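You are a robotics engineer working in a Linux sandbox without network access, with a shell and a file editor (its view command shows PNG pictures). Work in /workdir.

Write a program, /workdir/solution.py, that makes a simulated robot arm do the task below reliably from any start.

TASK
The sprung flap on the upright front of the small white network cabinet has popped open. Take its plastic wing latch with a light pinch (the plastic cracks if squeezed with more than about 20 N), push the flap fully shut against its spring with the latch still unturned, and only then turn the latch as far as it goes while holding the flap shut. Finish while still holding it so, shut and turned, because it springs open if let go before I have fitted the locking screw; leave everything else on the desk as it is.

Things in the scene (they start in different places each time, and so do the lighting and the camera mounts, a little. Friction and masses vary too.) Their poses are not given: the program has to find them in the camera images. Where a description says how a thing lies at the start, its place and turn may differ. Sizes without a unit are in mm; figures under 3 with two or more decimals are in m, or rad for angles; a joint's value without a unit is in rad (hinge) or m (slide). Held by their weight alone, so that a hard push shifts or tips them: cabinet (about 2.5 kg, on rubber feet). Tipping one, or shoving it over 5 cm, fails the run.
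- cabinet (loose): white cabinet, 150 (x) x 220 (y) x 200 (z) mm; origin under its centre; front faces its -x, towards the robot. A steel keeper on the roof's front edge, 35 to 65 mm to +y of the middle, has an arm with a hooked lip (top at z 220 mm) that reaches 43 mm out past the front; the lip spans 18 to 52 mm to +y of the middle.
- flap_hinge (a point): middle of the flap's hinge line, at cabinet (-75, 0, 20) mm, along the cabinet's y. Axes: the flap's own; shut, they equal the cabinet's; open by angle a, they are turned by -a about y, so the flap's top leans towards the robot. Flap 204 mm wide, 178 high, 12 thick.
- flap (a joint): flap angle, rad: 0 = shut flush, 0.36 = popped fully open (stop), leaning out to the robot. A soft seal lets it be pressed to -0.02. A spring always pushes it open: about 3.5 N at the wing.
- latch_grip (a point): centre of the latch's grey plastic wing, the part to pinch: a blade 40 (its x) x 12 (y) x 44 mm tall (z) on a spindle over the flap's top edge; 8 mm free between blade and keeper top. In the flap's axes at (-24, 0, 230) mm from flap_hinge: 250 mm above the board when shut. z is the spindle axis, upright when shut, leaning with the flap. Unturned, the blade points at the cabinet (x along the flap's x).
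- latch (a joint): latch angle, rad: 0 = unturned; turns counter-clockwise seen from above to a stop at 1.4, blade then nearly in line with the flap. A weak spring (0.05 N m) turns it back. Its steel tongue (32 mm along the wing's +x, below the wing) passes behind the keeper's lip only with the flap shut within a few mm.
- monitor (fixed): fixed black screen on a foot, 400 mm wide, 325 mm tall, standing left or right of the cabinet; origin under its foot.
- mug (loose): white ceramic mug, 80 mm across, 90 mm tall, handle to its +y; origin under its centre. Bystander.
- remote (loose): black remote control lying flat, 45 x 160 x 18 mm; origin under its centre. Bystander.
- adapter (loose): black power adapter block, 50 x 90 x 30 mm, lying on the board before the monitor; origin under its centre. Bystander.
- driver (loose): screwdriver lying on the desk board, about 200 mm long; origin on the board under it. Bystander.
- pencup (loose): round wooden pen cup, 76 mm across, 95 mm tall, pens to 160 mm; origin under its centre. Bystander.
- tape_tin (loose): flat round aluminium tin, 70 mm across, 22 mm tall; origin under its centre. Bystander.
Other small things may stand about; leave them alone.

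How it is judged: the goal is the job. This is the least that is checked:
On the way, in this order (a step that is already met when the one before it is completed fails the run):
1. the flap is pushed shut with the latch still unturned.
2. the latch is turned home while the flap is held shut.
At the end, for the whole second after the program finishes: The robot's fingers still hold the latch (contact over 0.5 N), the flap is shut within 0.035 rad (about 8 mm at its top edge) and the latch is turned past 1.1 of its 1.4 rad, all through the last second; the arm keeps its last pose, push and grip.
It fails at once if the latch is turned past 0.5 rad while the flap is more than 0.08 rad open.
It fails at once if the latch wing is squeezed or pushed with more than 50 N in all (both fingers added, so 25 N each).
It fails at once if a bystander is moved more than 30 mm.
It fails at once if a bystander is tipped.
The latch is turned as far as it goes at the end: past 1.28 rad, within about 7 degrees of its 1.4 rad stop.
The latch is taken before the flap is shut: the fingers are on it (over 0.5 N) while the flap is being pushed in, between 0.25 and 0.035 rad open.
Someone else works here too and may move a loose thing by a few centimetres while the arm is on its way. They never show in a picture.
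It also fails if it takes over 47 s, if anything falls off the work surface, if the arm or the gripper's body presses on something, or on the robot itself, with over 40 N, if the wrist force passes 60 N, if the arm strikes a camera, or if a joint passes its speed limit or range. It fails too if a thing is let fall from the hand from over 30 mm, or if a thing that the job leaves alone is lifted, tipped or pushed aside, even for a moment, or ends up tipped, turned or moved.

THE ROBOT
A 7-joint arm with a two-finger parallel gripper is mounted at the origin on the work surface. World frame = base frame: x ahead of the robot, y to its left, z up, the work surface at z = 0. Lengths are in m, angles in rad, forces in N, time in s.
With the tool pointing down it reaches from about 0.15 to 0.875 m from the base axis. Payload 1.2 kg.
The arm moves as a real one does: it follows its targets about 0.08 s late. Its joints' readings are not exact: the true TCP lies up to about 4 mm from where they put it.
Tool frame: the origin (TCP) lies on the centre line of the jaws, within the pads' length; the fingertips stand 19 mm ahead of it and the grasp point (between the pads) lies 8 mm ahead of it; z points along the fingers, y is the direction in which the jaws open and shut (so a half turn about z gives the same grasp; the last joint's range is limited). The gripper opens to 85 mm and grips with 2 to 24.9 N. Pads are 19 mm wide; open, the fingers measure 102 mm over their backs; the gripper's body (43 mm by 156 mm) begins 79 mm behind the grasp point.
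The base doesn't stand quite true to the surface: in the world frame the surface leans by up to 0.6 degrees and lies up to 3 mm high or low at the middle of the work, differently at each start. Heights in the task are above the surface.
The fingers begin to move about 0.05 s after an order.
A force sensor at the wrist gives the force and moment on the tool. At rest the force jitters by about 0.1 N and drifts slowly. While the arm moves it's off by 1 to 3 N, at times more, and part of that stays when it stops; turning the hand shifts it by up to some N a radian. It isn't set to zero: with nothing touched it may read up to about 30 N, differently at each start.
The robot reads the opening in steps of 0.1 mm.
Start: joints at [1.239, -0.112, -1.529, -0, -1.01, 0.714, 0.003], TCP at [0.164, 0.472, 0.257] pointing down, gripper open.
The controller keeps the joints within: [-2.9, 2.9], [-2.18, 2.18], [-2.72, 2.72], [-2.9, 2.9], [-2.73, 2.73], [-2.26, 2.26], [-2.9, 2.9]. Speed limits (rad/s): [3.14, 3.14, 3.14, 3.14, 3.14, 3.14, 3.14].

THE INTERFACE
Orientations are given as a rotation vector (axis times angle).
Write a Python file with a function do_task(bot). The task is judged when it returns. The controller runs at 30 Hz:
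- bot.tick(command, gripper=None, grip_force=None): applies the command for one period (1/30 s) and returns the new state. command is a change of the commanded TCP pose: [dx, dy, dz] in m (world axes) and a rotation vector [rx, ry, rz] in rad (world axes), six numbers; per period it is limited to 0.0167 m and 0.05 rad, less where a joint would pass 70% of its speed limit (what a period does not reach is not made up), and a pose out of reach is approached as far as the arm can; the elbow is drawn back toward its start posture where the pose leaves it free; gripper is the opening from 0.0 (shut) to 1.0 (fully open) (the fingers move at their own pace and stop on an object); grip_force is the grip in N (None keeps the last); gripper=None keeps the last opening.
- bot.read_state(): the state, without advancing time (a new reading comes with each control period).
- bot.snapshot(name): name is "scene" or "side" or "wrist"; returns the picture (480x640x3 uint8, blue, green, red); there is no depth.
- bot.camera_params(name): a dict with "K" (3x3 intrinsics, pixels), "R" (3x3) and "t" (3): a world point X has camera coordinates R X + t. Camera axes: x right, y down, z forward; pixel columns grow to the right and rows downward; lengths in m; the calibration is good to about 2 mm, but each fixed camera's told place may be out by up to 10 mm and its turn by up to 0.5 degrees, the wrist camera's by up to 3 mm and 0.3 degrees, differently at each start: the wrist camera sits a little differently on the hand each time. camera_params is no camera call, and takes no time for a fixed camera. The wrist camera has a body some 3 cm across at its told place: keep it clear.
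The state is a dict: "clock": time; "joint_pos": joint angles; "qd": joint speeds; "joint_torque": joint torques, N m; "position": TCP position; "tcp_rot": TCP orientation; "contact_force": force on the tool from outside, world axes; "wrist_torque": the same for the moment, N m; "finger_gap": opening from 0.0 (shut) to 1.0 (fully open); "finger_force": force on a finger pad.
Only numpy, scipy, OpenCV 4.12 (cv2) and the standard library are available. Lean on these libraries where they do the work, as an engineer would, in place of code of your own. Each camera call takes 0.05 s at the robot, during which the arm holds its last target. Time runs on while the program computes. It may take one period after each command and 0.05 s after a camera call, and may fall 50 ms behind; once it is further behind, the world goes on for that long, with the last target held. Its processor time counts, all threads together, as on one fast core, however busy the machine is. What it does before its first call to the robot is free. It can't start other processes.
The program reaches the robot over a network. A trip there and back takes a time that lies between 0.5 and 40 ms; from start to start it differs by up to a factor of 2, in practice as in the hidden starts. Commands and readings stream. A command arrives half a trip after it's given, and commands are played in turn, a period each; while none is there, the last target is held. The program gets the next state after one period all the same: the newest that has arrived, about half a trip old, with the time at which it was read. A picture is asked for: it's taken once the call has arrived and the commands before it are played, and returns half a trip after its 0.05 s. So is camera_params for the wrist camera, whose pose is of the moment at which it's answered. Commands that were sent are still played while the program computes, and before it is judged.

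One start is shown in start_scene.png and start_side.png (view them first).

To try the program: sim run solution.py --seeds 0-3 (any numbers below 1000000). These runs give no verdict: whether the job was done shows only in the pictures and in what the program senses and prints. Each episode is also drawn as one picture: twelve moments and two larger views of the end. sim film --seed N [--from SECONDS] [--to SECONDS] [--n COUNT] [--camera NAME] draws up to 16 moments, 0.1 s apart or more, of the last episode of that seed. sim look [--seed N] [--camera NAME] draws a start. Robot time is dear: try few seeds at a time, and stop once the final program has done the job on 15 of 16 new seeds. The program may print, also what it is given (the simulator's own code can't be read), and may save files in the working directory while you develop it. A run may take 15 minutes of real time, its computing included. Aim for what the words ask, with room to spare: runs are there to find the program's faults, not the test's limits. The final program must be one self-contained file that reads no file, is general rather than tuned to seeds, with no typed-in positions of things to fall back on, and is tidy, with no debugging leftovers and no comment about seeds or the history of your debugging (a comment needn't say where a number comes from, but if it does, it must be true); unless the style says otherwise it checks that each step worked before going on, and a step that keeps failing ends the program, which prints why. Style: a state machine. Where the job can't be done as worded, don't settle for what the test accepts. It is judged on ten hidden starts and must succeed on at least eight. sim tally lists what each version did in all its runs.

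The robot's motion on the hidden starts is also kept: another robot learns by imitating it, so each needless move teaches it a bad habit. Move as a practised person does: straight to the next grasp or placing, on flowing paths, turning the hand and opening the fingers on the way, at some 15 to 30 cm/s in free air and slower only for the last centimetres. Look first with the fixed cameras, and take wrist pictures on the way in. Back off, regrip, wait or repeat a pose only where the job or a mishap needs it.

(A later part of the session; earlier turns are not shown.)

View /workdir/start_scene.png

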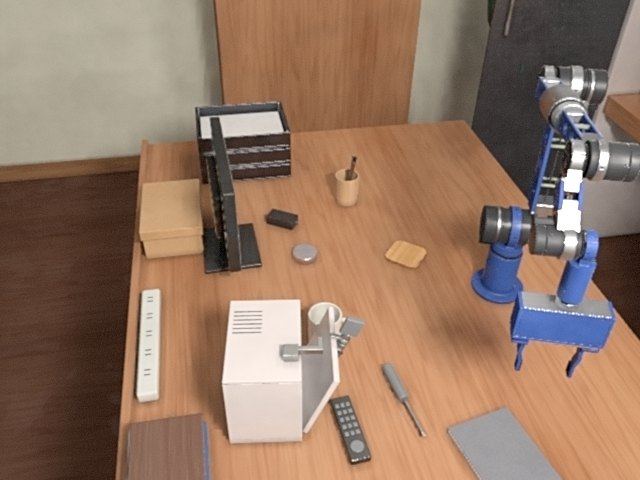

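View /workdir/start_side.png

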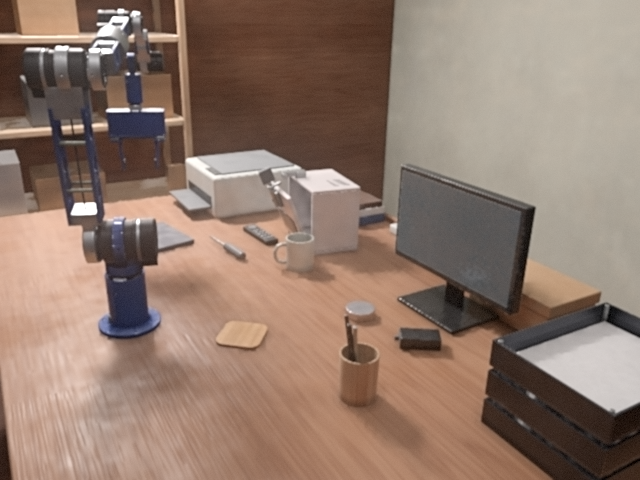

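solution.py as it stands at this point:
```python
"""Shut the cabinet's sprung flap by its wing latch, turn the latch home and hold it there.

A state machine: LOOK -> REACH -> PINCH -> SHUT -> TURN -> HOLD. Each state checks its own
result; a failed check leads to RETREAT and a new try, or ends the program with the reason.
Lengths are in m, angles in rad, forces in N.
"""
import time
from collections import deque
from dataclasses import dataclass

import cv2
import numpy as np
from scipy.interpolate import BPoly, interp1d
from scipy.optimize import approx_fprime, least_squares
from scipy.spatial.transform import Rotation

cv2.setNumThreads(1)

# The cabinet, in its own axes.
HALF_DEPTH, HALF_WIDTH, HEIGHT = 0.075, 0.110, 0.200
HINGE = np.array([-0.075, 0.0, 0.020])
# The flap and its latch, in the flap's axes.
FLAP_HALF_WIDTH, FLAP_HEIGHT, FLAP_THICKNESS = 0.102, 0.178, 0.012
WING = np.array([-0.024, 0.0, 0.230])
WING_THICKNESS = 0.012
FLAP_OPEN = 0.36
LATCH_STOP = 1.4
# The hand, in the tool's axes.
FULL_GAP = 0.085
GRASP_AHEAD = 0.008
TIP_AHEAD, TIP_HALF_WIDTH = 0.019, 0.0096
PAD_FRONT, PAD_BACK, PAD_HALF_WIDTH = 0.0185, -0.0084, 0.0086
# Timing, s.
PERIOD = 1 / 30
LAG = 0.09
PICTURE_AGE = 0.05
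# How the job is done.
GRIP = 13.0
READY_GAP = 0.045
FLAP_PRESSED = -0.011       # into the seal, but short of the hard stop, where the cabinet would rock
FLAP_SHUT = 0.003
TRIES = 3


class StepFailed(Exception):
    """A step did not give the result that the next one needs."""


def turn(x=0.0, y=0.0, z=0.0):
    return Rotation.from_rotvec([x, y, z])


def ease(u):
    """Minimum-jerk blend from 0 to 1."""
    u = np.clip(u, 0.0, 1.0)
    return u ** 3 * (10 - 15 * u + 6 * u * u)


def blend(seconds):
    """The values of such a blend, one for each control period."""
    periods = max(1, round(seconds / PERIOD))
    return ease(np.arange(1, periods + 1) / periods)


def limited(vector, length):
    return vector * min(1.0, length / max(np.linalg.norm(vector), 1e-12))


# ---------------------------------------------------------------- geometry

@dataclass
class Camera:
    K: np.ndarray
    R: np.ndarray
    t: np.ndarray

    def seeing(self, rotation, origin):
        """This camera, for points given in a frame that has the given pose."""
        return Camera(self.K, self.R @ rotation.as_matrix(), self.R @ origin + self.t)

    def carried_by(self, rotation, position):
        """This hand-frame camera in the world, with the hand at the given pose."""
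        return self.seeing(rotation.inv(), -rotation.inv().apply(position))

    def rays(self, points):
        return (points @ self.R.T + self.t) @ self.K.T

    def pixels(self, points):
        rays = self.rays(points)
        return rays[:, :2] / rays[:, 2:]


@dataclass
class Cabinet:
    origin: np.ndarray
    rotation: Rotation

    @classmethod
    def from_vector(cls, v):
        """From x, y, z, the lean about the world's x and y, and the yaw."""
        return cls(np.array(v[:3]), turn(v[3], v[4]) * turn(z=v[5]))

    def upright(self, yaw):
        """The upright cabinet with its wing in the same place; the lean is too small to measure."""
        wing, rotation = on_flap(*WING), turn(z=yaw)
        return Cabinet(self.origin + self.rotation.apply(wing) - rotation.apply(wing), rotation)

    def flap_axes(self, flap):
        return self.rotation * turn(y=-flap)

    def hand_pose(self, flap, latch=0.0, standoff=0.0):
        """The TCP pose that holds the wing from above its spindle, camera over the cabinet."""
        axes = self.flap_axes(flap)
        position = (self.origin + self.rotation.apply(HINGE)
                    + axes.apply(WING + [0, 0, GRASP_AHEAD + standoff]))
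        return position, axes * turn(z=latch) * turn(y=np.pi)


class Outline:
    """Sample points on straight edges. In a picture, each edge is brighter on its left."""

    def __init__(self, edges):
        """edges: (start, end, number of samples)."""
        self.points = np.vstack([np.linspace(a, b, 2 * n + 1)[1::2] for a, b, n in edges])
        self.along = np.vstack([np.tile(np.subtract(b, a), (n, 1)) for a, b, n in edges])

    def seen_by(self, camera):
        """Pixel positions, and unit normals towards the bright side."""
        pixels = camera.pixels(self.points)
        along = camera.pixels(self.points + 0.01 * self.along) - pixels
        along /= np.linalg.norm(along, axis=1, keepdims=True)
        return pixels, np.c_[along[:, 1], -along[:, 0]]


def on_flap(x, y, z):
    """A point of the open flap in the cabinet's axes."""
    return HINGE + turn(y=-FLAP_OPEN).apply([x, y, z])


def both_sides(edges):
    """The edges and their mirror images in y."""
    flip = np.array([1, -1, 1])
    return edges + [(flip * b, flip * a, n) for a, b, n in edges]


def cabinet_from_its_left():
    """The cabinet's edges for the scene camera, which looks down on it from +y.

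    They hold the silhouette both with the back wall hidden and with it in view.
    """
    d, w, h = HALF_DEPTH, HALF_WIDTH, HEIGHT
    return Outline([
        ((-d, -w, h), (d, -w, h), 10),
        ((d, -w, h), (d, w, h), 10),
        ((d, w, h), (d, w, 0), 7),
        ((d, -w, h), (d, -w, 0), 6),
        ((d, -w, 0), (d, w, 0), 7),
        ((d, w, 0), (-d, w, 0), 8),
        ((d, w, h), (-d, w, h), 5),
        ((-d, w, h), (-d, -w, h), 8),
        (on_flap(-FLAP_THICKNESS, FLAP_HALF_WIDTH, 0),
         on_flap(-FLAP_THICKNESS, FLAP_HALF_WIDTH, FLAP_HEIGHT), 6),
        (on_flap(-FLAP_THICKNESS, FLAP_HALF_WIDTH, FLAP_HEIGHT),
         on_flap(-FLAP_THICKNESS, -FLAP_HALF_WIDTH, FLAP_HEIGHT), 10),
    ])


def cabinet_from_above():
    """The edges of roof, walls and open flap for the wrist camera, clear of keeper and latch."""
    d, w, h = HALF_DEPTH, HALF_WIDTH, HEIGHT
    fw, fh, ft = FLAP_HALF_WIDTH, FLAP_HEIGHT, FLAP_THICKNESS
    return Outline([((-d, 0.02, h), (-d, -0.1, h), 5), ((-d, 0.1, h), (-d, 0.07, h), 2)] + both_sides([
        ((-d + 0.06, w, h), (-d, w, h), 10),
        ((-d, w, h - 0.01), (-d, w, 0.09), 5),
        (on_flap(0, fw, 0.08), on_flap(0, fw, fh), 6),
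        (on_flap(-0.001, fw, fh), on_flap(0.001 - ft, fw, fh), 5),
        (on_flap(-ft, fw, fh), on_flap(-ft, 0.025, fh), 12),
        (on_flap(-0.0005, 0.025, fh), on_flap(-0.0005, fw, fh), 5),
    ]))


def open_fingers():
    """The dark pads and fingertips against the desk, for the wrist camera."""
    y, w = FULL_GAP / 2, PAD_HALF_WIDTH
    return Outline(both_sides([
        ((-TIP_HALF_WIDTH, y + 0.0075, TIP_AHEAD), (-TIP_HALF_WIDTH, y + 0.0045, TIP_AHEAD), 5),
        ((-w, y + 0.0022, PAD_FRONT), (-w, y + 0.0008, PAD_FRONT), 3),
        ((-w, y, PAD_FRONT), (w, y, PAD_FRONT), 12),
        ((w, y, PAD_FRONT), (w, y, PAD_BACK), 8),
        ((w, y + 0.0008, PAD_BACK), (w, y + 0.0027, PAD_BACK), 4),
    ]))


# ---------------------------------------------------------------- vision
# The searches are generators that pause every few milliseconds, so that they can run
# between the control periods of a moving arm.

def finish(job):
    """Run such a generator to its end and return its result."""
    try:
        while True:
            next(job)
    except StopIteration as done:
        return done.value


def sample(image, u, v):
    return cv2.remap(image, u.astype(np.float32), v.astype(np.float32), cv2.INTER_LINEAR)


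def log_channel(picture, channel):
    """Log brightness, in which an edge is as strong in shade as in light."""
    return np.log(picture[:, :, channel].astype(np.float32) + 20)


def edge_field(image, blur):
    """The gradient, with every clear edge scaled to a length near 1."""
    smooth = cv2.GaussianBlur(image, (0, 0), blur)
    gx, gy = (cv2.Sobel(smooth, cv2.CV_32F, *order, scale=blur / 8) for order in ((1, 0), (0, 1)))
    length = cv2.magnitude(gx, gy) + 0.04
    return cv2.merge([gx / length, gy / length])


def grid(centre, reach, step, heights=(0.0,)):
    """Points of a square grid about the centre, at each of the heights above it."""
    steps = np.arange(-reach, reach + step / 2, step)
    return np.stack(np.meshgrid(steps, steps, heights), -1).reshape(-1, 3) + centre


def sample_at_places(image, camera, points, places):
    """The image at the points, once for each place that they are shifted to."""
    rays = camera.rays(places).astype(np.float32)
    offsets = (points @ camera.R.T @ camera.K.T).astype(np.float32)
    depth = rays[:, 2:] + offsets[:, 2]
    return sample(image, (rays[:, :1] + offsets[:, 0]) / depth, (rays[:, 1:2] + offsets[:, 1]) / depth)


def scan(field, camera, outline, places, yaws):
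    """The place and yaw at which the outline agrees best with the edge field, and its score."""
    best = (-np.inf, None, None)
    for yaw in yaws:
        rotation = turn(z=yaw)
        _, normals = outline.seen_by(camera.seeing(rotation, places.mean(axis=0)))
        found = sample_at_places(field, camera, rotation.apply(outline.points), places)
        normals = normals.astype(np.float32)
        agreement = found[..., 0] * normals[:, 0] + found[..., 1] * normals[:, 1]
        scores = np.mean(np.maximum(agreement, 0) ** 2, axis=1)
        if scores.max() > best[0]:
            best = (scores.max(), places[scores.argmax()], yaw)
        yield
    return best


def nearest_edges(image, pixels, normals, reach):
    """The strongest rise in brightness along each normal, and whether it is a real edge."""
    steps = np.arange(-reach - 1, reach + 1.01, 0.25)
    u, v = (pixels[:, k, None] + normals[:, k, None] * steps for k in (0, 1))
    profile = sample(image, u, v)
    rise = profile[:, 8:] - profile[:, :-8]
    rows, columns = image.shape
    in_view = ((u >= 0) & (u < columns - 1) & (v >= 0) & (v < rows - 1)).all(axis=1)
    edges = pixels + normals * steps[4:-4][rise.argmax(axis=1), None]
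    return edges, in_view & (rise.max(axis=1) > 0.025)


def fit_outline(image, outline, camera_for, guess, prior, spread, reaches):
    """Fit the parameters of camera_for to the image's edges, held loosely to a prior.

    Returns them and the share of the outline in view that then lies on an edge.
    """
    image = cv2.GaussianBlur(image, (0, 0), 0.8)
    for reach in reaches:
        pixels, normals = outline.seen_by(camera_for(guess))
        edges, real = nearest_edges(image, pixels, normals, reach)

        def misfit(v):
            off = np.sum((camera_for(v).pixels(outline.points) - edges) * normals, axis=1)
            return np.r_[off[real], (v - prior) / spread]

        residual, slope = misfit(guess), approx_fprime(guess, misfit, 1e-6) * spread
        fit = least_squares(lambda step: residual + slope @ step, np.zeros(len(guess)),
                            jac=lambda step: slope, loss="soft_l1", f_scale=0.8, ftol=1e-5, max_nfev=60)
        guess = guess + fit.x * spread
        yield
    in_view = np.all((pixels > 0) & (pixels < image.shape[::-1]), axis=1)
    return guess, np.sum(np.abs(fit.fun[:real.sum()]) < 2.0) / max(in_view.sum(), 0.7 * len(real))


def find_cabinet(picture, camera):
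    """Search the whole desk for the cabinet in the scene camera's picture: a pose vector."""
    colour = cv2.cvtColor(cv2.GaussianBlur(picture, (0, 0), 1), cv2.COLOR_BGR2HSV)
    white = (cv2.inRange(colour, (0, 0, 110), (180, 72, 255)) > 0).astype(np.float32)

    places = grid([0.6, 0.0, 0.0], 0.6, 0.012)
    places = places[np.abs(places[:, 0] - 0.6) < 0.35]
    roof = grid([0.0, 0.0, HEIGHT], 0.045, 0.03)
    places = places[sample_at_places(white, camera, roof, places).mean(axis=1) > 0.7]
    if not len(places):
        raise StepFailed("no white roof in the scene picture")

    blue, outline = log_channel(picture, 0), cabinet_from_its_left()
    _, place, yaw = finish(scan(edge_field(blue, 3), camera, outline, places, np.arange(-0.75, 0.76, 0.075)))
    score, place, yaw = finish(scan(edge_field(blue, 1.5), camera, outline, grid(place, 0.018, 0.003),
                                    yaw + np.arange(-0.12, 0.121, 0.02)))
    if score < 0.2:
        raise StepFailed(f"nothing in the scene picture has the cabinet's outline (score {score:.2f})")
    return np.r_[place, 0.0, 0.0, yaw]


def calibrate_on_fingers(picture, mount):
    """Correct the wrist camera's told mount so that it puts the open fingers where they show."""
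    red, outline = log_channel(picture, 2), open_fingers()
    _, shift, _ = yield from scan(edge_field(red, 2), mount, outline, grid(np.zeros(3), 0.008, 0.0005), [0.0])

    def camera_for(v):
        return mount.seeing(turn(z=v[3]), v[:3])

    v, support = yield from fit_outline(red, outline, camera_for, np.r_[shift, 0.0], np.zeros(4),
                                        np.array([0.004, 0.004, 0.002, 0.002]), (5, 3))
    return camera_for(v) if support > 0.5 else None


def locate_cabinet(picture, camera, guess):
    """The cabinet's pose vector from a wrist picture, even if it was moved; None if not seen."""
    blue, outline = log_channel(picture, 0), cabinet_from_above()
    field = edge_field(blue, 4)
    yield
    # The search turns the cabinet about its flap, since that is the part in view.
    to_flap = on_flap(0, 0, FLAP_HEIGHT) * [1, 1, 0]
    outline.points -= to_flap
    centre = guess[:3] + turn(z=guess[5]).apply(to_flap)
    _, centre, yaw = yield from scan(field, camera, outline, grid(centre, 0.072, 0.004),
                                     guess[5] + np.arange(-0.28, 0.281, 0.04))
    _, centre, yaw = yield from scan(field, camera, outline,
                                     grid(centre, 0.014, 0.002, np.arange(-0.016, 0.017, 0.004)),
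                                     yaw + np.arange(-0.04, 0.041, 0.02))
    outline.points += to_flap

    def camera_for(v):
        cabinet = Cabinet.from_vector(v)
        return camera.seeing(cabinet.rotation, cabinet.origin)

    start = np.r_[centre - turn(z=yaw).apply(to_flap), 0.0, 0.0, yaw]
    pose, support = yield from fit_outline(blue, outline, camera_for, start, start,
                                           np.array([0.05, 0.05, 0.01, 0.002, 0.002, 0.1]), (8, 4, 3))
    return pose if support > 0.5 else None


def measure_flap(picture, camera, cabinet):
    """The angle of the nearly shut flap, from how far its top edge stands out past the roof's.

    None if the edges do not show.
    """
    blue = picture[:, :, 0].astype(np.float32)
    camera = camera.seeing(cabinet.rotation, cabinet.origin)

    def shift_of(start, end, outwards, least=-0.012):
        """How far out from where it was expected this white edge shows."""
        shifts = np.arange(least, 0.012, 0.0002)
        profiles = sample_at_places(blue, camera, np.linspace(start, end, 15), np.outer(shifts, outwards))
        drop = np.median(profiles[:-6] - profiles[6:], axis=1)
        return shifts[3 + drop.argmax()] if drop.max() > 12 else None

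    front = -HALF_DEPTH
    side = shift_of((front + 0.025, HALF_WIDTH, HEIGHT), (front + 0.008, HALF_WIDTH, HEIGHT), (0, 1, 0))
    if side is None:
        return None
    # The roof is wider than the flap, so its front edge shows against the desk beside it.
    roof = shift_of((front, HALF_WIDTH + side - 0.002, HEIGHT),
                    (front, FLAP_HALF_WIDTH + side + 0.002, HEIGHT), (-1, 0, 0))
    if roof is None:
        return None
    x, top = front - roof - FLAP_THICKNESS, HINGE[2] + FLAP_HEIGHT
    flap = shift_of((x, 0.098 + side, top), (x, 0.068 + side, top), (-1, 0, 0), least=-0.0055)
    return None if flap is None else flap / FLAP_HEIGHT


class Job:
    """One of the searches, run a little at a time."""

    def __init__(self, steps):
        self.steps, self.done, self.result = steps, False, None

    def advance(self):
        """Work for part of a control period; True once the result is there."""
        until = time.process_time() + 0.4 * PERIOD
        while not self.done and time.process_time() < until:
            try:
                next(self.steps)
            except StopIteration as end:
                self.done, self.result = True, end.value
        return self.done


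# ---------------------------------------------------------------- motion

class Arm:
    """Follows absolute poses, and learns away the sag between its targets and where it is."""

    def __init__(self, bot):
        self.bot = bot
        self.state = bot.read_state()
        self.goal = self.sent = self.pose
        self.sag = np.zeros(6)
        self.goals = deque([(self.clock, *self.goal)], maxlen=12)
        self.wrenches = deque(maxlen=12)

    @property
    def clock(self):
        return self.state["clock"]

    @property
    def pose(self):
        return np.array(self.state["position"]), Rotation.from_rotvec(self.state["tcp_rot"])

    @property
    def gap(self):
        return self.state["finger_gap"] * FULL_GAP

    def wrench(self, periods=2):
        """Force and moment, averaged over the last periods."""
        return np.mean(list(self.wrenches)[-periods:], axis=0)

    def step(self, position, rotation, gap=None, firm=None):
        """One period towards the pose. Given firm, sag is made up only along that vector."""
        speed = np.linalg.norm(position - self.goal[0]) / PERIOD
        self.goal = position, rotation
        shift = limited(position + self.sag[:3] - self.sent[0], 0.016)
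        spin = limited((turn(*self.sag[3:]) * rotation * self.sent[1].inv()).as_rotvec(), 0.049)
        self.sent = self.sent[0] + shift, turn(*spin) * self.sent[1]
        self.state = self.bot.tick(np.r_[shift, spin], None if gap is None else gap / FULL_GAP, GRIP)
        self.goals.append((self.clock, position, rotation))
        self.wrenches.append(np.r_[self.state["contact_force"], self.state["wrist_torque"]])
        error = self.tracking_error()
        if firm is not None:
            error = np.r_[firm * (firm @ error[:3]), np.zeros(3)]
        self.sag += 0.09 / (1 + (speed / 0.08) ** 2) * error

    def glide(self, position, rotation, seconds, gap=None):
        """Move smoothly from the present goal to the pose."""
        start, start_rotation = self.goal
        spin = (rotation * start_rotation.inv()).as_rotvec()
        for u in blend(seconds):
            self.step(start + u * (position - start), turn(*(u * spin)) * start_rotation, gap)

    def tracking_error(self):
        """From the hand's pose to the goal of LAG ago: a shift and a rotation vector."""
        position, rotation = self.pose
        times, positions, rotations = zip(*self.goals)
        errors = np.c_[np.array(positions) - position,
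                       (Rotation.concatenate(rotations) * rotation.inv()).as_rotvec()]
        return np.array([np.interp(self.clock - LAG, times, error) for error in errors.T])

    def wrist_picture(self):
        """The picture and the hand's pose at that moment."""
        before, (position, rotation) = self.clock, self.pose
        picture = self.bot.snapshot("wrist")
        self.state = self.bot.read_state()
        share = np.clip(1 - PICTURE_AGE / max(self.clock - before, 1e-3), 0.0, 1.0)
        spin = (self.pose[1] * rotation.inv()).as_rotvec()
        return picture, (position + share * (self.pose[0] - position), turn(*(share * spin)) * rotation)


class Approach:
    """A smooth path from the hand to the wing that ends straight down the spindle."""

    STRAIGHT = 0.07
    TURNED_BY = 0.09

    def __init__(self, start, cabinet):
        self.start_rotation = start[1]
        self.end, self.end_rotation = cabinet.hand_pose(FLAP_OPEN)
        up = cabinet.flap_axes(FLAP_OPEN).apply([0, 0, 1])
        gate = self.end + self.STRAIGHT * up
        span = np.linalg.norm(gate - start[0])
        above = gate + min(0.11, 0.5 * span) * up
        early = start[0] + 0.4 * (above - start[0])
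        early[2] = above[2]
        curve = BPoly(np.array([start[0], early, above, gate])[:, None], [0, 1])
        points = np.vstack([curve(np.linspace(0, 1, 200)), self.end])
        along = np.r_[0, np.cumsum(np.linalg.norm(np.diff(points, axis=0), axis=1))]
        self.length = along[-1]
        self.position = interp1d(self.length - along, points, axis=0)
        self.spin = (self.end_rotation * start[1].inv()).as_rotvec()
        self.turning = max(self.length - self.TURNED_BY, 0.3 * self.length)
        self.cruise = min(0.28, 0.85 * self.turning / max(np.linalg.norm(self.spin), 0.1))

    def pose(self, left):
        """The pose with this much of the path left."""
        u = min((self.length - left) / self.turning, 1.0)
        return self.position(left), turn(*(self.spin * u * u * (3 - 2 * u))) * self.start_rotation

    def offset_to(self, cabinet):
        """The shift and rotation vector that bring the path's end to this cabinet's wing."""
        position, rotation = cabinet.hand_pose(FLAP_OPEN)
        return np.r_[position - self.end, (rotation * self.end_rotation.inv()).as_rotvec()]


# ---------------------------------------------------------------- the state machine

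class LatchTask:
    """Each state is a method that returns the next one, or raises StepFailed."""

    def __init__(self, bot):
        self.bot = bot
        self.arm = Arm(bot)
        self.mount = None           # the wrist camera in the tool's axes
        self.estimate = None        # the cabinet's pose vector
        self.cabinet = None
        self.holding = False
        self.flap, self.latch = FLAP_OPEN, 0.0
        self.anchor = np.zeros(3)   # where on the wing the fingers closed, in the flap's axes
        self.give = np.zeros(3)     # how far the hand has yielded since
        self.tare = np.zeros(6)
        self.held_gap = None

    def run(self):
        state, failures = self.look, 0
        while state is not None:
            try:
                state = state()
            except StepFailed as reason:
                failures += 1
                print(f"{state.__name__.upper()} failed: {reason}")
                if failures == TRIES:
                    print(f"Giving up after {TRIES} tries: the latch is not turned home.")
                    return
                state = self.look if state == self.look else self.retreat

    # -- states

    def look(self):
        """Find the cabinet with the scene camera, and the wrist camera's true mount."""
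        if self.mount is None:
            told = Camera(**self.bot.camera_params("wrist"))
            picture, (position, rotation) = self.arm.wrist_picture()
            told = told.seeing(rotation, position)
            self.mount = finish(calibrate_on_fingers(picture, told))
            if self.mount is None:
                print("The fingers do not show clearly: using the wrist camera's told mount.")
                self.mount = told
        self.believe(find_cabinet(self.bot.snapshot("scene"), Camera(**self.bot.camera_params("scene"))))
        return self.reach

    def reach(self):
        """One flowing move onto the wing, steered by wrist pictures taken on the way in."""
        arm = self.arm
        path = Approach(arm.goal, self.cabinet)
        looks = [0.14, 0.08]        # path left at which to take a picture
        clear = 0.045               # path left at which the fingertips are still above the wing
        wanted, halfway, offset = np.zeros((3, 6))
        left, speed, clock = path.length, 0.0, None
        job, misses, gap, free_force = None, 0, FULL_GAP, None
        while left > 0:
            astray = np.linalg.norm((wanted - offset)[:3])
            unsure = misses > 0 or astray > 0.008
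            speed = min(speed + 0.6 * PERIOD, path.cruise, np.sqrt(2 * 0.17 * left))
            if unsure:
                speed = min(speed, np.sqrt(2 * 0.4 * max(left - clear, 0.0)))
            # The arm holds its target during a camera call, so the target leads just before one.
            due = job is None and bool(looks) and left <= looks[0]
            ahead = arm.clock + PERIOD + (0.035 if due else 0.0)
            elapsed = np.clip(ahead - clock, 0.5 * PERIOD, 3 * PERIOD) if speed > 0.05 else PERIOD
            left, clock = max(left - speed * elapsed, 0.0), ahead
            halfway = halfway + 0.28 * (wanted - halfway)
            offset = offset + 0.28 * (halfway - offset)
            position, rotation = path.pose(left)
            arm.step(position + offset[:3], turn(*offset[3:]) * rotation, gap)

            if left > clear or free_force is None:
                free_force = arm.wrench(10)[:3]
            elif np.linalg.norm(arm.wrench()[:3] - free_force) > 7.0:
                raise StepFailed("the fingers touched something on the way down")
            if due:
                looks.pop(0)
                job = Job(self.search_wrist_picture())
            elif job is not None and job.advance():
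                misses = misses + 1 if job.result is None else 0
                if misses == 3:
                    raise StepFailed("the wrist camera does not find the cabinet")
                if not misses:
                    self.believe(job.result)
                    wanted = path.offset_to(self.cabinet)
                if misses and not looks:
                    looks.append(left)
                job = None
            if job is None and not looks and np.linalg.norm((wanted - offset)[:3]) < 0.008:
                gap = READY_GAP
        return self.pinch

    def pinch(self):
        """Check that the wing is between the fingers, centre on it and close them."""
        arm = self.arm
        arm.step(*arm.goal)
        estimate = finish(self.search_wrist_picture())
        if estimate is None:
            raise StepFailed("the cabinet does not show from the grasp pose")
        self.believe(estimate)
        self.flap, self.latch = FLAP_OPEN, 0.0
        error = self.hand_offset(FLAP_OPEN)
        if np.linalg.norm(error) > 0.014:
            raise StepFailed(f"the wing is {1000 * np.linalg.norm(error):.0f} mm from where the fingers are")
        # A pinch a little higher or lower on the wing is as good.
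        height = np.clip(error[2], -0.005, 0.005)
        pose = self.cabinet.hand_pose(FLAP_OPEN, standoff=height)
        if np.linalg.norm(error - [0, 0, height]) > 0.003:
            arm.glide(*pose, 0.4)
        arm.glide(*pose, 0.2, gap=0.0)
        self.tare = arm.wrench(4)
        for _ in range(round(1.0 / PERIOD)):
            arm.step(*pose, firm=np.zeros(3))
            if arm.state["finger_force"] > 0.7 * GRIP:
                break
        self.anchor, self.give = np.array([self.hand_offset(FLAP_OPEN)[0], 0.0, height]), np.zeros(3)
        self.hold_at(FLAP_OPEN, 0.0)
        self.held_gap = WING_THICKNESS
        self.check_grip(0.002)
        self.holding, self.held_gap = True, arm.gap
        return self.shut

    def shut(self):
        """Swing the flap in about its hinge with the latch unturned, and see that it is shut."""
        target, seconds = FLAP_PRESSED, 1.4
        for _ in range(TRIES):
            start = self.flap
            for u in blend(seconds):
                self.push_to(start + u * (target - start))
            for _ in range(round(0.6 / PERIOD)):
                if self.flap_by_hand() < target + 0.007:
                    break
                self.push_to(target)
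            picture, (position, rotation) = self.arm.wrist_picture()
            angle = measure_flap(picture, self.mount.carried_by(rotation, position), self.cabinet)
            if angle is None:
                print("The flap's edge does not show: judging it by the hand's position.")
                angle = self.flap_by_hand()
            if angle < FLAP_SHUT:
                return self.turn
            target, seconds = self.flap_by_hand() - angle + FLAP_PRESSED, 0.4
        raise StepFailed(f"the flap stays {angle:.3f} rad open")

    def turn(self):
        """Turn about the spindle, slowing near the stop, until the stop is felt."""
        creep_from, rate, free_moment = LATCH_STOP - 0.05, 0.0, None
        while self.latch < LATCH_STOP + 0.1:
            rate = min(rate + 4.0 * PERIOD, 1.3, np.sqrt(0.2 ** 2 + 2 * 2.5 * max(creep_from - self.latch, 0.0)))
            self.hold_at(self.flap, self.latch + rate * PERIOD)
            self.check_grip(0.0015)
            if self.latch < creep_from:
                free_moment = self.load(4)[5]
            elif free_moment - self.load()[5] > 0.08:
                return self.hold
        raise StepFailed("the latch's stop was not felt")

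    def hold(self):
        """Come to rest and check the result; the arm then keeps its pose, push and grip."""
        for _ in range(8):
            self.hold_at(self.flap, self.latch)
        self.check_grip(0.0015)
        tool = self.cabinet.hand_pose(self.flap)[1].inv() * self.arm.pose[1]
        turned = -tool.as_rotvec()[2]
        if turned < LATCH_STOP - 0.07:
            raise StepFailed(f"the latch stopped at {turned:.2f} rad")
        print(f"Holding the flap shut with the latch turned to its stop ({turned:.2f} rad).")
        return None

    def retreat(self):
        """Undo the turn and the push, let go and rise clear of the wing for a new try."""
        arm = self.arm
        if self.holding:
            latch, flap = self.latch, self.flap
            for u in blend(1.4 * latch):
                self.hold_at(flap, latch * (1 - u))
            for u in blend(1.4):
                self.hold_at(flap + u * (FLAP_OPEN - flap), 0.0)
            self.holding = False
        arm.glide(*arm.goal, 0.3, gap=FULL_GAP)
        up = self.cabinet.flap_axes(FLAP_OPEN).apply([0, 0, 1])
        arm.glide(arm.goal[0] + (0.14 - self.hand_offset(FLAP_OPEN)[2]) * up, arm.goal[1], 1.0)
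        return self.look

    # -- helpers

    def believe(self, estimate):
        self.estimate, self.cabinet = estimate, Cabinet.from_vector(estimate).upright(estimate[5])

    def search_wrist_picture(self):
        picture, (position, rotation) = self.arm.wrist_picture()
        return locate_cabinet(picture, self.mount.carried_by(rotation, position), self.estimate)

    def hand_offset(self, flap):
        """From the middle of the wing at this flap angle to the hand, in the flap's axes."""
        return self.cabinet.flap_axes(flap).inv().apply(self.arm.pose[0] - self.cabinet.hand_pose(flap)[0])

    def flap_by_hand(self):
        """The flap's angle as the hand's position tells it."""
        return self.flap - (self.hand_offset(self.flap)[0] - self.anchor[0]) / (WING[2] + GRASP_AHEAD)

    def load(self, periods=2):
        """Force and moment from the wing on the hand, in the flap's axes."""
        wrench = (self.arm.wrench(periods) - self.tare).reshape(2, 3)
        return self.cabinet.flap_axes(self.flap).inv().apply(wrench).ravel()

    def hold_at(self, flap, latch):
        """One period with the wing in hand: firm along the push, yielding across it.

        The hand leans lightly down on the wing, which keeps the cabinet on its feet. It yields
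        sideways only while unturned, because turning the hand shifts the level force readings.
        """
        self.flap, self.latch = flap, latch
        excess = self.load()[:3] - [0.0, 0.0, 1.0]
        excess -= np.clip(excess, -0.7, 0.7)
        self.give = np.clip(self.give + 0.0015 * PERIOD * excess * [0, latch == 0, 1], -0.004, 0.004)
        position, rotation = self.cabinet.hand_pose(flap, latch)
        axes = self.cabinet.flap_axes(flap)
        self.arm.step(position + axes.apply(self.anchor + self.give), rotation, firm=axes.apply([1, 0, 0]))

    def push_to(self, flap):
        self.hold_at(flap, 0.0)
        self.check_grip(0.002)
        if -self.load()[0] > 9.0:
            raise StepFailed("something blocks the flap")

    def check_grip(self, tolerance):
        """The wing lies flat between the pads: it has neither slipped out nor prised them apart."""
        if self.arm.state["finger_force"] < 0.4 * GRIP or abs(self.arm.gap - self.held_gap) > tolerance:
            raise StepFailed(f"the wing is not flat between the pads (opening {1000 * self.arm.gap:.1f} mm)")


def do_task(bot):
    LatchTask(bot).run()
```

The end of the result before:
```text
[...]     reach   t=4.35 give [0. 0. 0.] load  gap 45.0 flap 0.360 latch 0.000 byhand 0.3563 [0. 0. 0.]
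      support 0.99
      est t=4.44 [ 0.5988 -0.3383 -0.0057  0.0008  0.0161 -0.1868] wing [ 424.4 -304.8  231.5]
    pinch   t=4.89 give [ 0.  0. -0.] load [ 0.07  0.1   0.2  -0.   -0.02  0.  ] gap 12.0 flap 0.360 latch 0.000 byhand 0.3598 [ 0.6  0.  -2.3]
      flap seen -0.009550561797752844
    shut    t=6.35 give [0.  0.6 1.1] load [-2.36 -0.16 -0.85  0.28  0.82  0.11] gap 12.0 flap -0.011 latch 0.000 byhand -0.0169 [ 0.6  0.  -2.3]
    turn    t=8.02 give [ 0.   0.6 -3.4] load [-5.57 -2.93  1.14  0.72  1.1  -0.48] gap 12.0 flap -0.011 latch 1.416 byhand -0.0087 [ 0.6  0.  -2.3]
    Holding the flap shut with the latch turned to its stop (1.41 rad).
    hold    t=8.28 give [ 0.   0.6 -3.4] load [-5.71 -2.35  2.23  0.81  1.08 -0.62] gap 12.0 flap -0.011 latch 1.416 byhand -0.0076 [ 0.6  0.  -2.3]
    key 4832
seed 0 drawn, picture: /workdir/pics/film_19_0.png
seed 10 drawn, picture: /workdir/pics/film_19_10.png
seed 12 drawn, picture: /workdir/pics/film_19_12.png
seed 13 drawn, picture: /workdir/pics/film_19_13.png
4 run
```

```bash
cd /workdir; cat > dev/t9.py <<'E'
import sys;sys.path.insert(0,'/workdir')
from solution import *
import pickle
np.set_printoptions(suppress=True,linewidth=170,precision=1)
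for key in sys.argv[1].split(','):
    d=pickle.load(open('data/run_%s.pkl'%key,'rb'));L=d['log']
    W=[s for s in d['shots'] if s[0]=='wrist'];P=lambda s:(Rotation.from_rotvec(s['tcp_rot']),s['position'])
    m=finish(calibrate_on_fingers(W[0][1],Camera(**d['params']['wrist']).seeing(*P(W[0][2]))))
    g=find_cabinet([s for s in d['shots'] if s[0]=='scene'][0][1],Camera(**d['params']['scene']))
    for k in(2,3): g=finish(locate_cabinet(W[k][1],m.carried_by(*P(W[k][2])),g))
    c=Cabinet.from_vector(g).upright(g[5]);i0=[i for i,l in enumerate(L) if l[0]['finger_force']>.5][0];z=L[i0-2][0]
    Q=np.array([l[0]['joint_pos'] for l in L]);print(key,Q.min(0),Q.max(0))
    cm=np.cumsum([l[1][:3] for l in L],0)
    for i,(s,_,_) in enumerate(L):
        if i>=i0 and (i%5==0 or i>len(L)-22 and i%2==0):
            r=c.rotation.inv().apply(s['position']-c.origin)-HINGE;a=np.arctan2(-r[0],r[2])-np.arctan2(.024,.238);ax=c.flap_axes(a).inv()
            l=-(c.hand_pose(a)[1].inv()*P(s)[0]).as_rotvec()[2]
            print('%.2f a %.4f l %.3f rad %.1f y %.1f'%(s['clock'],a,l,np.hypot(r[0],r[2])*1000-239.2,r[1]*1000),'cmd-meas',ax.apply(cm[i-3]-cm[i0-3]-s['position']+L[i0][0]['position'])*1000,'F',ax.apply(s['contact_force']-z['contact_force']),'Tz %.3f'%ax.apply(s['wrist_torque']-z['wrist_torque'])[2],'%.1f %.1f'%(s['finger_gap']*85,s['finger_force']))
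E
python3 dev/t9.py 7593,1945,3421
```

```text
7593 [ 0.3 -0.4 -1.8 -0.3 -1.1  0.5 -0.9] [ 1.2  0.1 -1.3  0.  -0.9  0.8  0.9]
3.73 a 0.3634 l -0.000 rad -2.0 y 0.1 cmd-meas [-0.9  0.1 -0. ] F [0.  0.1 1. ] Tz -0.004 12.0 13.0
3.90 a 0.3624 l 0.000 rad -2.1 y 0.0 cmd-meas [0.2 0.1 0.2] F [-0.5  0.3  2.1] Tz 0.002 12.0 13.0
4.07 a 0.3403 l 0.001 rad -2.2 y -0.0 cmd-meas [2.  0.1 0.5] F [-3.5  1.2  1.3] Tz 0.001 12.0 13.0
4.23 a 0.2789 l 0.001 rad -2.4 y -0.0 cmd-meas [1.9 0.3 0.6] F [-4.2  1.1  1.5] Tz 0.030 12.0 13.0
4.40 a 0.1993 l 0.001 rad -2.6 y -0.1 cmd-meas [1.8 0.5 0.8] F [-4.3  0.4  1.3] Tz 0.072 12.0 13.0
4.57 a 0.1178 l 0.000 rad -2.8 y -0.3 cmd-meas [2.  0.6 1.1] F [-4.3 -0.3  1. ] Tz 0.133 12.0 13.0
4.73 a 0.0516 l 0.000 rad -3.1 y -0.3 cmd-meas [2.6 0.7 1.5] F [-4.4  0.1  0.6] Tz 0.169 12.0 13.0
4.90 a 0.0104 l 0.000 rad -3.2 y -0.5 cmd-meas [2.9 0.8 1.6] F [-5.4  0.6  0.2] Tz 0.199 12.0 13.0
5.13 a -0.0106 l 0.001 rad -3.2 y -0.5 cmd-meas [1.5 0.8 1.4] F [-4.9 -0.  -3. ] Tz 0.205 12.0 13.0
5.30 a -0.0125 l 0.041 rad -3.2 y -0.5 cmd-meas [0.9 0.9 0.9] F [-4.5 -0.6 -3.5] Tz 0.173 12.0 13.0
5.47 a -0.0137 l 0.185 rad -3.2 y -0.5 cmd-meas [ 0.1  0.8 -0.1] F [-5.3 -1.3 -2.9] Tz 0.074 12.0 13.0
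5.63 a -0.0141 l 0.396 rad -3.2 y -0.4 cmd-meas [-0.7  0.8 -1. ] F [-5.8 -1.1 -1.7] Tz -0.064 12.0 13.0
5.80 a -0.0122 l 0.612 rad -3.2 y -0.4 cmd-meas [-1.1  0.7 -1.6] F [-6.4 -2.  -1.5] Tz -0.218 12.0 13.0
5.97 a -0.0105 l 0.828 rad -3.2 y -0.4 cmd-meas [-1.3  0.7 -2. ] F [-7.2 -1.6 -0.2] Tz -0.377 12.0 13.0
6.13 a -0.0093 l 1.044 rad -3.2 y -0.4 cmd-meas [-1.5  0.7 -2.2] F [-7.  -3.2 -0.9] Tz -0.513 12.0 13.0
6.30 a -0.0088 l 1.221 rad -3.2 y -0.4 cmd-meas [-1.7  0.7 -2.4] F [-7.  -3.5 -0.5] Tz -0.626 12.0 13.0
6.40 a -0.0085 l 1.293 rad -3.3 y -0.4 cmd-meas [-1.8  0.7 -2.5] F [-7.1 -3.4 -0.1] Tz -0.662 12.0 13.0
6.47 a -0.0084 l 1.326 rad -3.2 y -0.4 cmd-meas [-1.9  0.7 -2.5] F [-7.2 -3.5  0.3] Tz -0.682 12.0 13.0
6.53 a -0.0082 l 1.348 rad -3.2 y -0.4 cmd-meas [-1.9  0.7 -2.5] F [-7.1 -3.5  0.1] Tz -0.697 12.0 13.0
6.60 a -0.0074 l 1.364 rad -3.2 y -0.4 cmd-meas [-1.8  0.7 -2.5] F [-7.2 -3.8  1.1] Tz -0.710 12.0 13.0
6.63 a -0.0069 l 1.371 rad -3.3 y -0.4 cmd-meas [-1.8  0.7 -2.4] F [-6.8 -3.7  1.1] Tz -0.707 12.0 13.0
6.67 a -0.0065 l 1.378 rad -3.2 y -0.4 cmd-meas [-1.7  0.7 -2.5] F [-6.9 -4.4  1.4] Tz -0.704 12.0 13.0
6.73 a -0.0057 l 1.392 rad -3.3 y -0.4 cmd-meas [-1.6  0.7 -2.4] F [-7.1 -4.4  1.9] Tz -0.715 12.0 13.0
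6.80 a -0.0050 l 1.404 rad -3.3 y -0.4 cmd-meas [-1.4  0.7 -2.4] F [-7.  -4.4  2.2] Tz -0.766 12.0 13.0
6.87 a -0.0050 l 1.413 rad -3.3 y -0.4 cmd-meas [-1.4  0.7 -2.4] F [-7.2 -4.4  2.2] Tz -0.881 12.0 13.1
6.93 a -0.0053 l 1.417 rad -3.2 y -0.4 cmd-meas [-1.4  0.7 -2.4] F [-7.  -4.5  2.4] Tz -0.896 12.0 13.1
6.97 a -0.0052 l 1.418 rad -3.3 y -0.4 cmd-meas [-1.3  0.7 -2.3] F [-7.  -4.6  2.4] Tz -0.910 12.0 13.1
7.00 a -0.0052 l 1.418 rad -3.3 y -0.4 cmd-meas [-1.3  0.7 -2.3] F [-7.1 -4.5  2.5] Tz -0.917 12.0 13.1
7.07 a -0.0053 l 1.418 rad -3.3 y -0.4 cmd-meas [-1.3  0.7 -2.3] F [-7.1 -4.4  2.4] Tz -0.910 12.0 13.1
1945 [-0.7 -0.8 -1.8 -0.1 -1.3  0.4 -1.6] [ 1.2  0.2 -1.3  0.1 -0.9  0.8  0. ]
4.89 a 0.3636 l 0.001 rad -2.0 y -0.4 cmd-meas [ 0. -0.  0.] F [ 0.1  0.3 -0.1] Tz 0.003 12.0 13.0
5.06 a 0.3628 l -0.000 rad -2.1 y -0.4 cmd-meas [ 0.  0. -0.] F [-0.5  0.6  1.6] Tz 0.036 12.0 13.0
5.22 a 0.3521 l -0.002 rad -2.1 y -0.5 cmd-meas [3.1 0.1 0.3] F [-4.6  1.7  3.4] Tz 0.093 12.0 13.0
5.39 a 0.2937 l -0.002 rad -2.1 y -0.6 cmd-meas [2.5 0.3 0.3] F [-4.2  1.6  2.2] Tz 0.126 12.0 13.0
5.56 a 0.2158 l -0.002 rad -2.2 y -0.6 cmd-meas [2.3 0.5 0.5] F [-4.6  1.3  2.4] Tz 0.173 12.0 13.0
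5.72 a 0.1326 l -0.002 rad -2.2 y -0.8 cmd-meas [2.4 0.6 0.5] F [-4.7  0.4  2.2] Tz 0.226 12.0 13.0
5.89 a 0.0631 l -0.002 rad -2.2 y -0.9 cmd-meas [3.1 0.7 0.7] F [-4.   0.9  2.8] Tz 0.272 12.0 13.0
6.06 a 0.0182 l -0.002 rad -2.3 y -0.9 cmd-meas [4.  0.8 1.1] F [-4.9  0.5  3. ] Tz 0.303 12.0 13.0
6.22 a -0.0090 l -0.002 rad -2.2 y -0.9 cmd-meas [2.5 0.8 1.1] F [-4.8  0.3  0.5] Tz 0.308 12.0 13.0
6.46 a -0.0140 l 0.014 rad -2.2 y -0.9 cmd-meas [1.6 0.7 0.9] F [-4.1 -0.4 -1.9] Tz 0.244 12.0 13.0
6.62 a -0.0143 l 0.138 rad -2.2 y -0.7 cmd-meas [0.9 0.6 0.4] F [-4.6 -0.8 -1.5] Tz 0.303 12.0 13.0
6.79 a -0.0168 l 0.344 rad -2.2 y -0.5 cmd-meas [-0.4  0.4 -0.2] F [-4.9 -0.5 -1.1] Tz 0.423 12.0 13.0
6.96 a -0.0175 l 0.561 rad -2.2 y -0.4 cmd-meas [-1.5  0.2 -0.6] F [-5.2 -0.1 -1.8] Tz 0.549 12.0 13.0
7.12 a -0.0163 l 0.778 rad -2.2 y -0.2 cmd-meas [-2.3  0.1 -0.9] F [-5.4 -1.3 -1.1] Tz 0.666 12.0 13.0
7.29 a -0.0146 l 0.995 rad -2.2 y -0.1 cmd-meas [-2.8  0.  -1.4] F [-5.4 -1.9 -0.8] Tz 0.764 12.0 13.0
7.46 a -0.0131 l 1.184 rad -2.1 y -0.0 cmd-meas [-3.3 -0.1 -1.6] F [-4.8 -1.5 -0. ] Tz 0.858 12.0 13.0
7.62 a -0.0118 l 1.305 rad -2.2 y -0.0 cmd-meas [-3.6 -0.1 -1.7] F [-4.9 -1.7  0.1] Tz 0.902 12.0 13.0
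7.72 a -0.0111 l 1.342 rad -2.2 y 0.0 cmd-meas [-3.7 -0.1 -1.9] F [-4.7 -1.9 -0.2] Tz 0.921 12.0 13.0
7.79 a -0.0095 l 1.360 rad -2.1 y 0.0 cmd-meas [-3.5 -0.1 -1.9] F [-4.5 -1.8  0. ] Tz 0.924 12.0 13.0
7.86 a -0.0078 l 1.375 rad -2.2 y 0.0 cmd-meas [-3.2 -0.2 -1.9] F [-4.2 -2.2  0. ] Tz 0.925 12.0 13.0
7.92 a -0.0060 l 1.390 rad -2.2 y 0.1 cmd-meas [-2.9 -0.2 -1.9] F [-4.  -2.2  0.2] Tz 0.933 12.0 13.0
7.96 a -0.0053 l 1.397 rad -2.2 y 0.0 cmd-meas [-2.8 -0.2 -1.9] F [-4.1 -2.2  0.1] Tz 0.932 12.0 13.0
7.99 a -0.0046 l 1.404 rad -2.2 y 0.0 cmd-meas [-2.6 -0.2 -1.9] F [-4.  -2.1  0.1] Tz 0.936 12.0 13.0
8.06 a -0.0032 l 1.415 rad -2.2 y 0.0 cmd-meas [-2.3 -0.1 -1.9] F [-4.  -2.1  0.3] Tz 0.801 12.0 13.1
8.12 a -0.0019 l 1.427 rad -2.2 y 0.1 cmd-meas [-1.8 -0.2 -1.9] F [-4.3 -2.   0.6] Tz 0.720 12.1 13.2
8.19 a -0.0014 l 1.435 rad -2.2 y 0.1 cmd-meas [-1.5 -0.2 -2. ] F [-4.  -1.6  0.7] Tz 0.708 12.2 13.3
8.26 a -0.0008 l 1.438 rad -2.2 y 0.1 cmd-meas [-1.2 -0.3 -1.9] F [-3.8 -1.9  0.5] Tz 0.716 12.2 13.2
8.29 a -0.0006 l 1.439 rad -2.2 y 0.2 cmd-meas [-1.  -0.3 -1.9] F [-3.9 -1.9  0.5] Tz 0.713 12.2 13.3
8.32 a -0.0003 l 1.439 rad -2.2 y 0.2 cmd-meas [-0.8 -0.3 -1.9] F [-3.9 -1.9  0.4] Tz 0.707 12.2 13.3
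3421 [ 0.4 -0.3 -1.7 -0.3 -1.1  0.5 -0.8] [ 1.2  0.2 -1.2  0.  -0.9  0.8  1. ]
3.73 a 0.3627 l 0.003 rad 1.0 y -0.1 cmd-meas [0.2 1.4 0.1] F [ 0.4 -2.2  3.1] Tz -0.006 12.0 13.0
3.89 a 0.3627 l 0.003 rad 1.0 y -0.2 cmd-meas [-0.3  1.2  0.4] F [ 1.  -1.6  2.7] Tz -0.011 12.0 13.0
4.06 a 0.3594 l 0.005 rad 1.0 y -0.2 cmd-meas [3.2 0.9 0.7] F [-1.5 -1.6  0. ] Tz -0.027 12.0 13.0
4.22 a 0.3228 l 0.010 rad 0.9 y -0.1 cmd-meas [6.4 0.7 0.9] F [-3.7 -3.1  1.1] Tz -0.025 12.0 13.0
4.39 a 0.2469 l 0.010 rad 0.8 y -0.2 cmd-meas [6.5 0.1 0.9] F [-5.2 -1.9  0.6] Tz -0.043 12.0 13.0
4.56 a 0.1619 l 0.010 rad 0.7 y -0.3 cmd-meas [ 6.7 -0.3  1.1] F [-4.6 -1.3 -0.2] Tz -0.063 12.0 13.0
4.72 a 0.0846 l 0.009 rad 0.6 y -0.4 cmd-meas [ 6.8 -0.4  1.1] F [-4.5 -2.2  0.3] Tz -0.076 12.0 13.0
4.89 a 0.0285 l 0.009 rad 0.5 y -0.6 cmd-meas [ 6.8 -0.8  1.2] F [-4.3 -1.9  0.1] Tz -0.089 12.0 13.0
5.06 a 0.0003 l 0.009 rad 0.4 y -0.6 cmd-meas [ 6.7 -1.1  1. ] F [-4.3 -1.8 -0.6] Tz -0.091 12.0 13.0
5.29 a -0.0162 l 0.020 rad 0.4 y -0.8 cmd-meas [ 4.2 -1.2  0.6] F [-4.1 -0.8 -2.1] Tz -0.091 12.0 13.0
5.46 a -0.0191 l 0.120 rad 0.4 y -0.8 cmd-meas [ 2.7 -1.2  0. ] F [-5.1 -0.2 -1.5] Tz -0.108 12.0 13.0
5.62 a -0.0189 l 0.315 rad 0.4 y -0.8 cmd-meas [ 1.6 -1.2 -0.6] F [-5.8  1.  -0.9] Tz -0.097 12.0 13.0
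5.79 a -0.0168 l 0.531 rad 0.4 y -0.9 cmd-meas [ 0.9 -1.1 -0.8] F [-5.8  1.9 -0.3] Tz -0.088 12.0 13.0
5.96 a -0.0144 l 0.747 rad 0.4 y -0.9 cmd-meas [ 0.4 -1.  -1. ] F [-6.8  3.9 -0.3] Tz -0.079 12.0 13.0
6.12 a -0.0128 l 0.963 rad 0.3 y -1.0 cmd-meas [ 0.  -1.  -1.1] F [-8.8  4.8 -0.4] Tz -0.083 12.0 13.0
6.29 a -0.0117 l 1.163 rad 0.3 y -1.0 cmd-meas [-0.3 -0.9 -1.3] F [-10.4   4.5   0. ] Tz -0.087 12.0 13.0
6.46 a -0.0110 l 1.298 rad 0.4 y -1.1 cmd-meas [-0.6 -0.9 -1.5] F [-11.1   5.3  -0.4] Tz -0.081 12.0 13.0
6.53 a -0.0107 l 1.331 rad 0.3 y -1.1 cmd-meas [-0.7 -0.9 -1.5] F [-11.5   5.   -0.2] Tz -0.085 12.0 13.0
6.59 a -0.0103 l 1.353 rad 0.3 y -1.1 cmd-meas [-0.7 -0.9 -1.6] F [-11.6   5.3   0.1] Tz -0.083 12.0 13.0
6.62 a -0.0101 l 1.361 rad 0.3 y -1.1 cmd-meas [-0.8 -0.9 -1.6] F [-11.7   5.4   0.6] Tz -0.087 12.0 13.0
6.66 a -0.0097 l 1.369 rad 0.3 y -1.1 cmd-meas [-0.7 -0.9 -1.7] F [-11.3   5.6   0.8] Tz -0.077 12.0 13.0
6.72 a -0.0088 l 1.383 rad 0.3 y -1.1 cmd-meas [-0.6 -0.8 -1.7] F [-11.5   5.7   1.2] Tz -0.079 12.0 13.0
6.79 a -0.0079 l 1.396 rad 0.3 y -1.2 cmd-meas [-0.5 -0.8 -1.7] F [-11.8   5.7   1.2] Tz -0.081 12.0 13.0
6.86 a -0.0074 l 1.408 rad 0.3 y -1.2 cmd-meas [-0.4 -0.8 -1.7] F [-11.9   6.    1.6] Tz -0.139 12.0 13.0
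6.92 a -0.0067 l 1.419 rad 0.3 y -1.2 cmd-meas [-0.3 -0.8 -1.6] F [-12.4   6.4   2. ] Tz -0.268 12.0 13.1
6.96 a -0.0066 l 1.424 rad 0.3 y -1.2 cmd-meas [-0.3 -0.8 -1.6] F [-12.3   6.3   2. ] Tz -0.308 12.1 13.1
6.99 a -0.0063 l 1.427 rad 0.3 y -1.1 cmd-meas [-0.2 -0.8 -1.6] F [-12.2   6.6   2.2] Tz -0.312 12.1 13.1
7.06 a -0.0063 l 1.429 rad 0.3 y -1.2 cmd-meas [-0.2 -0.8 -1.6] F [-12.3   6.7   2.4] Tz -0.326 12.1 13.2
7.12 a -0.0064 l 1.430 rad 0.3 y -1.2 cmd-meas [-0.1 -0.8 -1.6] F [-12.4   6.8   2.5] Tz -0.331 12.1 13.2
```

```bash
cd /workdir; python3 - <<'E'
s=open('dev/p2_arm.py').read()
s=s.replace('''gap=None, firm=None):
        """One period towards the pose. Given firm, sag is made up only along that vector."""''','''gap=None, free=True):
        """One period towards the pose. The sag is learnt only while the hand is free."""''')
s=s.replace('''        error = self.tracking_error()
        if firm is not None:
            error = np.r_[firm * (firm @ error[:3]), np.zeros(3)]
        self.sag += 0.09 / (1 + (speed / 0.08) ** 2) * error
''','''        if free:
            self.sag += 0.09 / (1 + (speed / 0.08) ** 2) * self.tracking_error()
''')
open('dev/p2_arm.py','w').write(s)
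s=open('dev/p3_task.py').read()
s=s.replace("firm=np.zeros(3)","free=False")
a=s.index("        excess = self.load()");b=s.index("    def push_to")
s=s[:a]+'''        axes = self.cabinet.flap_axes(flap)
        behind = axes.inv().apply(self.arm.tracking_error()[:3])[0] - self.give[0]
        excess = self.load()[:3] - [0.0, 0.0, 1.0]
        excess -= np.clip(excess, -0.7, 0.7)
        wanted = [2.0 * behind, 0.0012 * excess[1] if latch == 0 else self.give[1], 0.0012 * excess[2]]
        self.give = np.clip(self.give + (wanted - self.give) * PERIOD / 0.8, -0.005, 0.005)
        position, rotation = self.cabinet.hand_pose(flap, latch)
        self.arm.step(position + axes.apply(self.anchor + self.give), rotation, free=False)

'''+s[b:]
s=s.replace("# how far the hand has yielded since","# how far the hand's target leads or yields from there")
s=s.replace("< target + 0.007","< target + 0.009")
a=s.index("        creep_from, rate, free_moment");b=s.index("    def hold(self)")
s=s[:a]+'''        creep_from, rate = LATCH_STOP - 0.05, 0.0
        angles, moments = deque(maxlen=16), deque(maxlen=16)
        while self.latch < LATCH_STOP + 0.1:
            rate = min(rate + 4.0 * PERIOD, 1.3, np.sqrt(0.2 ** 2 + 2 * 2.5 * max(creep_from - self.latch, 0.0)))
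            self.hold_at(self.flap, self.latch + rate * PERIOD)
            self.check_grip(0.0015)
            # The moment reading drifts as the hand turns: the stop shows as a drop below its trend.
            angle = self.latch_by_hand()
            if angle < creep_from:
                angles.append(angle)
                moments.append(self.load(1)[5])
            elif np.polyval(np.polyfit(angles, moments, 1), angle) - self.load()[5] > 0.08:
                return self.hold
        raise StepFailed("the latch's stop was not felt")

'''+s[b:]
s=s.replace('''        tool = self.cabinet.hand_pose(self.flap)[1].inv() * self.arm.pose[1]
        turned = -tool.as_rotvec()[2]
        if turned < LATCH_STOP - 0.07:
            raise StepFailed(f"the latch stopped at {turned:.2f} rad")
        print(f"Holding the flap shut with the latch turned to its stop ({turned:.2f} rad).")
''','''        if self.latch_by_hand() < LATCH_STOP - 0.05:
            raise StepFailed(f"the latch stopped at {self.latch_by_hand():.2f} rad")
        if self.flap_by_hand() > self.flap + 0.025:
            raise StepFailed("the flap has pushed the hand back")
        print("Holding the flap shut with the latch turned to its stop.")
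''')
s=s.replace('''    def load(self''','''    def latch_by_hand(self):
        """The latch's angle as the hand's turn about the spindle tells it."""
        return -(self.cabinet.hand_pose(self.flap)[1].inv() * self.arm.pose[1]).as_rotvec()[2]

    def load(self''')
open('dev/p3_task.py','w').write(s)
E
cat dev/p1_vision.py dev/p2_arm.py dev/p3_task.py > solution.py
cat > dev/mover.py <<'E'

_fc=find_cabinet;_lc=locate_cabinet;_n=[0];_mode=[0]
def find_cabinet(p,c):
    v=_fc(p,c);_mode[0]=v[1]>0
    return v+([-.035,.035,0,0,0,.15] if _mode[0] else [.035,.025,0,0,0,-.1])
def locate_cabinet(p,c,g):
    v=yield from _lc(p,c,g);_n[0]+=1
    if _n[0]==1 and not _mode[0] and v is not None: v=v+[.03,.025,0,0,0,-.05]
    return v
E
cat solution.py dev/mover.py dev/wrap.py > dev/dbg.py; sim run dev/dbg.py --seeds 10,12
```

```text
seed 10: ran (8.52 s, 0.06 s of it while the program computed)
  peaks (forces smoothed over 0.04 s; joint_speed as a share of its limit): {'wrist_N': 5.1, 'joint_speed': 0.41}
  printed:
      support 0.98
      est t=0.06 [ 0.607  0.2    0.     0.     0.    -0.075] wing [426.2 213.6 234.3]
    look    t=0.06 give [0. 0. 0.] load  gap 85.0 flap 0.360 latch 0.000 byhand 1.4488 [0. 0. 0.]
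      support 0.90
      est t=1.98 [ 0.6429  0.1615 -0.0009 -0.0003 -0.0025 -0.2166] wing [465.2 200.5 232.9]
      support 0.95
      est t=2.27 [ 0.6416  0.1604 -0.0044  0.0005  0.0128 -0.2174] wing [467.5 199.4 232.1]
    reach   t=3.11 give [0. 0. 0.] load  gap 45.0 flap 0.360 latch 0.000 byhand 0.3583 [0. 0. 0.]
      support 0.84
      est t=3.20 [ 0.6394  0.1612 -0.0035  0.002   0.0148 -0.2141] wing [465.6 199.2 233.5]
    pinch   t=3.66 give [ 0.  0. -0.] load [-0.47 -0.26  0.49 -0.07  0.06  0.  ] gap 12.0 flap 0.360 latch 0.000 byhand 0.3585 [-0.2  0.  -1.7]
      flap seen -0.00842696629213487
    shut    t=5.12 give [ 2.3  0.2 -0.3] load [-4.9   0.24 -1.32  0.39  0.61  0.19] gap 12.0 flap -0.011 latch 0.000 byhand -0.0118 [-0.2  0.  -1.7]
    turn    t=6.89 give [-0.5  0.2 -2.3] load [-7.2  -2.89 -0.94  0.05  1.1  -0.88] gap 12.0 flap -0.011 latch 1.436 byhand -0.0109 [-0.2  0.  -1.7]
    Holding the flap shut with the latch turned to its stop.
    hold    t=7.16 give [-0.4  0.2 -2.1] load [-6.94 -2.93 -1.37  0.07  1.06 -0.99] gap 12.2 flap -0.011 latch 1.436 byhand -0.0111 [-0.2  0.  -1.7]
    key 7593
seed 12: ran (10.02 s, 0.06 s of it while the program computed)
  peaks (forces smoothed over 0.04 s; joint_speed as a share of its limit): {'wrist_N': 6.43, 'joint_speed': 0.42}
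  printed:
      support 1.00
      est t=0.06 [ 0.638 -0.326  0.     0.     0.    -0.475] wing [ 476.8 -243.1  234.3]
    look    t=0.06 give [0. 0. 0.] load  gap 85.0 flap 0.360 latch 0.000 byhand 2.7150 [0. 0. 0.]
      support 0.95
      est t=3.24 [ 0.6339 -0.3176 -0.0009 -0.      0.0005 -0.4087] wing [ 467.6 -245.6  233.5]
      support 1.00
      est t=3.54 [ 0.6034 -0.3434 -0.0029 -0.      0.0028 -0.3576] wing [ 434.2 -279.9  231.9]
    reach   t=4.61 give [0. 0. 0.] load  gap 45.0 flap 0.360 latch 0.000 byhand 0.3570 [0. 0. 0.]
      support 0.91
      est t=4.70 [ 0.6019 -0.3427 -0.0017  0.0001  0.007  -0.3586] wing [ 433.8 -279.1  233.8]
    pinch   t=5.16 give [-0.  0. -0.] load [-0.15 -0.61 -0.41 -0.1   0.03  0.01] gap 12.0 flap 0.360 latch 0.000 byhand 0.3600 [ 0.3  0.  -1.4]
      flap seen -0.007303370786516893
    shut    t=6.62 give [ 2.7 -0.5  1.7] load [-4.74 -1.62  1.68 -0.46  0.85  0.29] gap 12.0 flap -0.011 latch 0.000 byhand -0.0116 [ 0.3  0.  -1.4]
    turn    t=8.39 give [-1.3 -0.5 -0.2] load [-3.98 -2.09 -1.64 -0.21  0.57  0.81] gap 12.0 flap -0.011 latch 1.436 byhand -0.0114 [ 0.3  0.  -1.4]
    Holding the flap shut with the latch turned to its stop.
    hold    t=8.66 give [-0.9 -0.5 -0.7] load [-4.24 -1.84 -1.06 -0.15  0.56  0.71] gap 12.1 flap -0.011 latch 1.436 byhand -0.0093 [ 0.3  0.  -1.4]
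    key 1945
seed 10 drawn, picture: /workdir/pics/film_21_10.png
seed 12 drawn, picture: /workdir/pics/film_21_12.png
2 run
```

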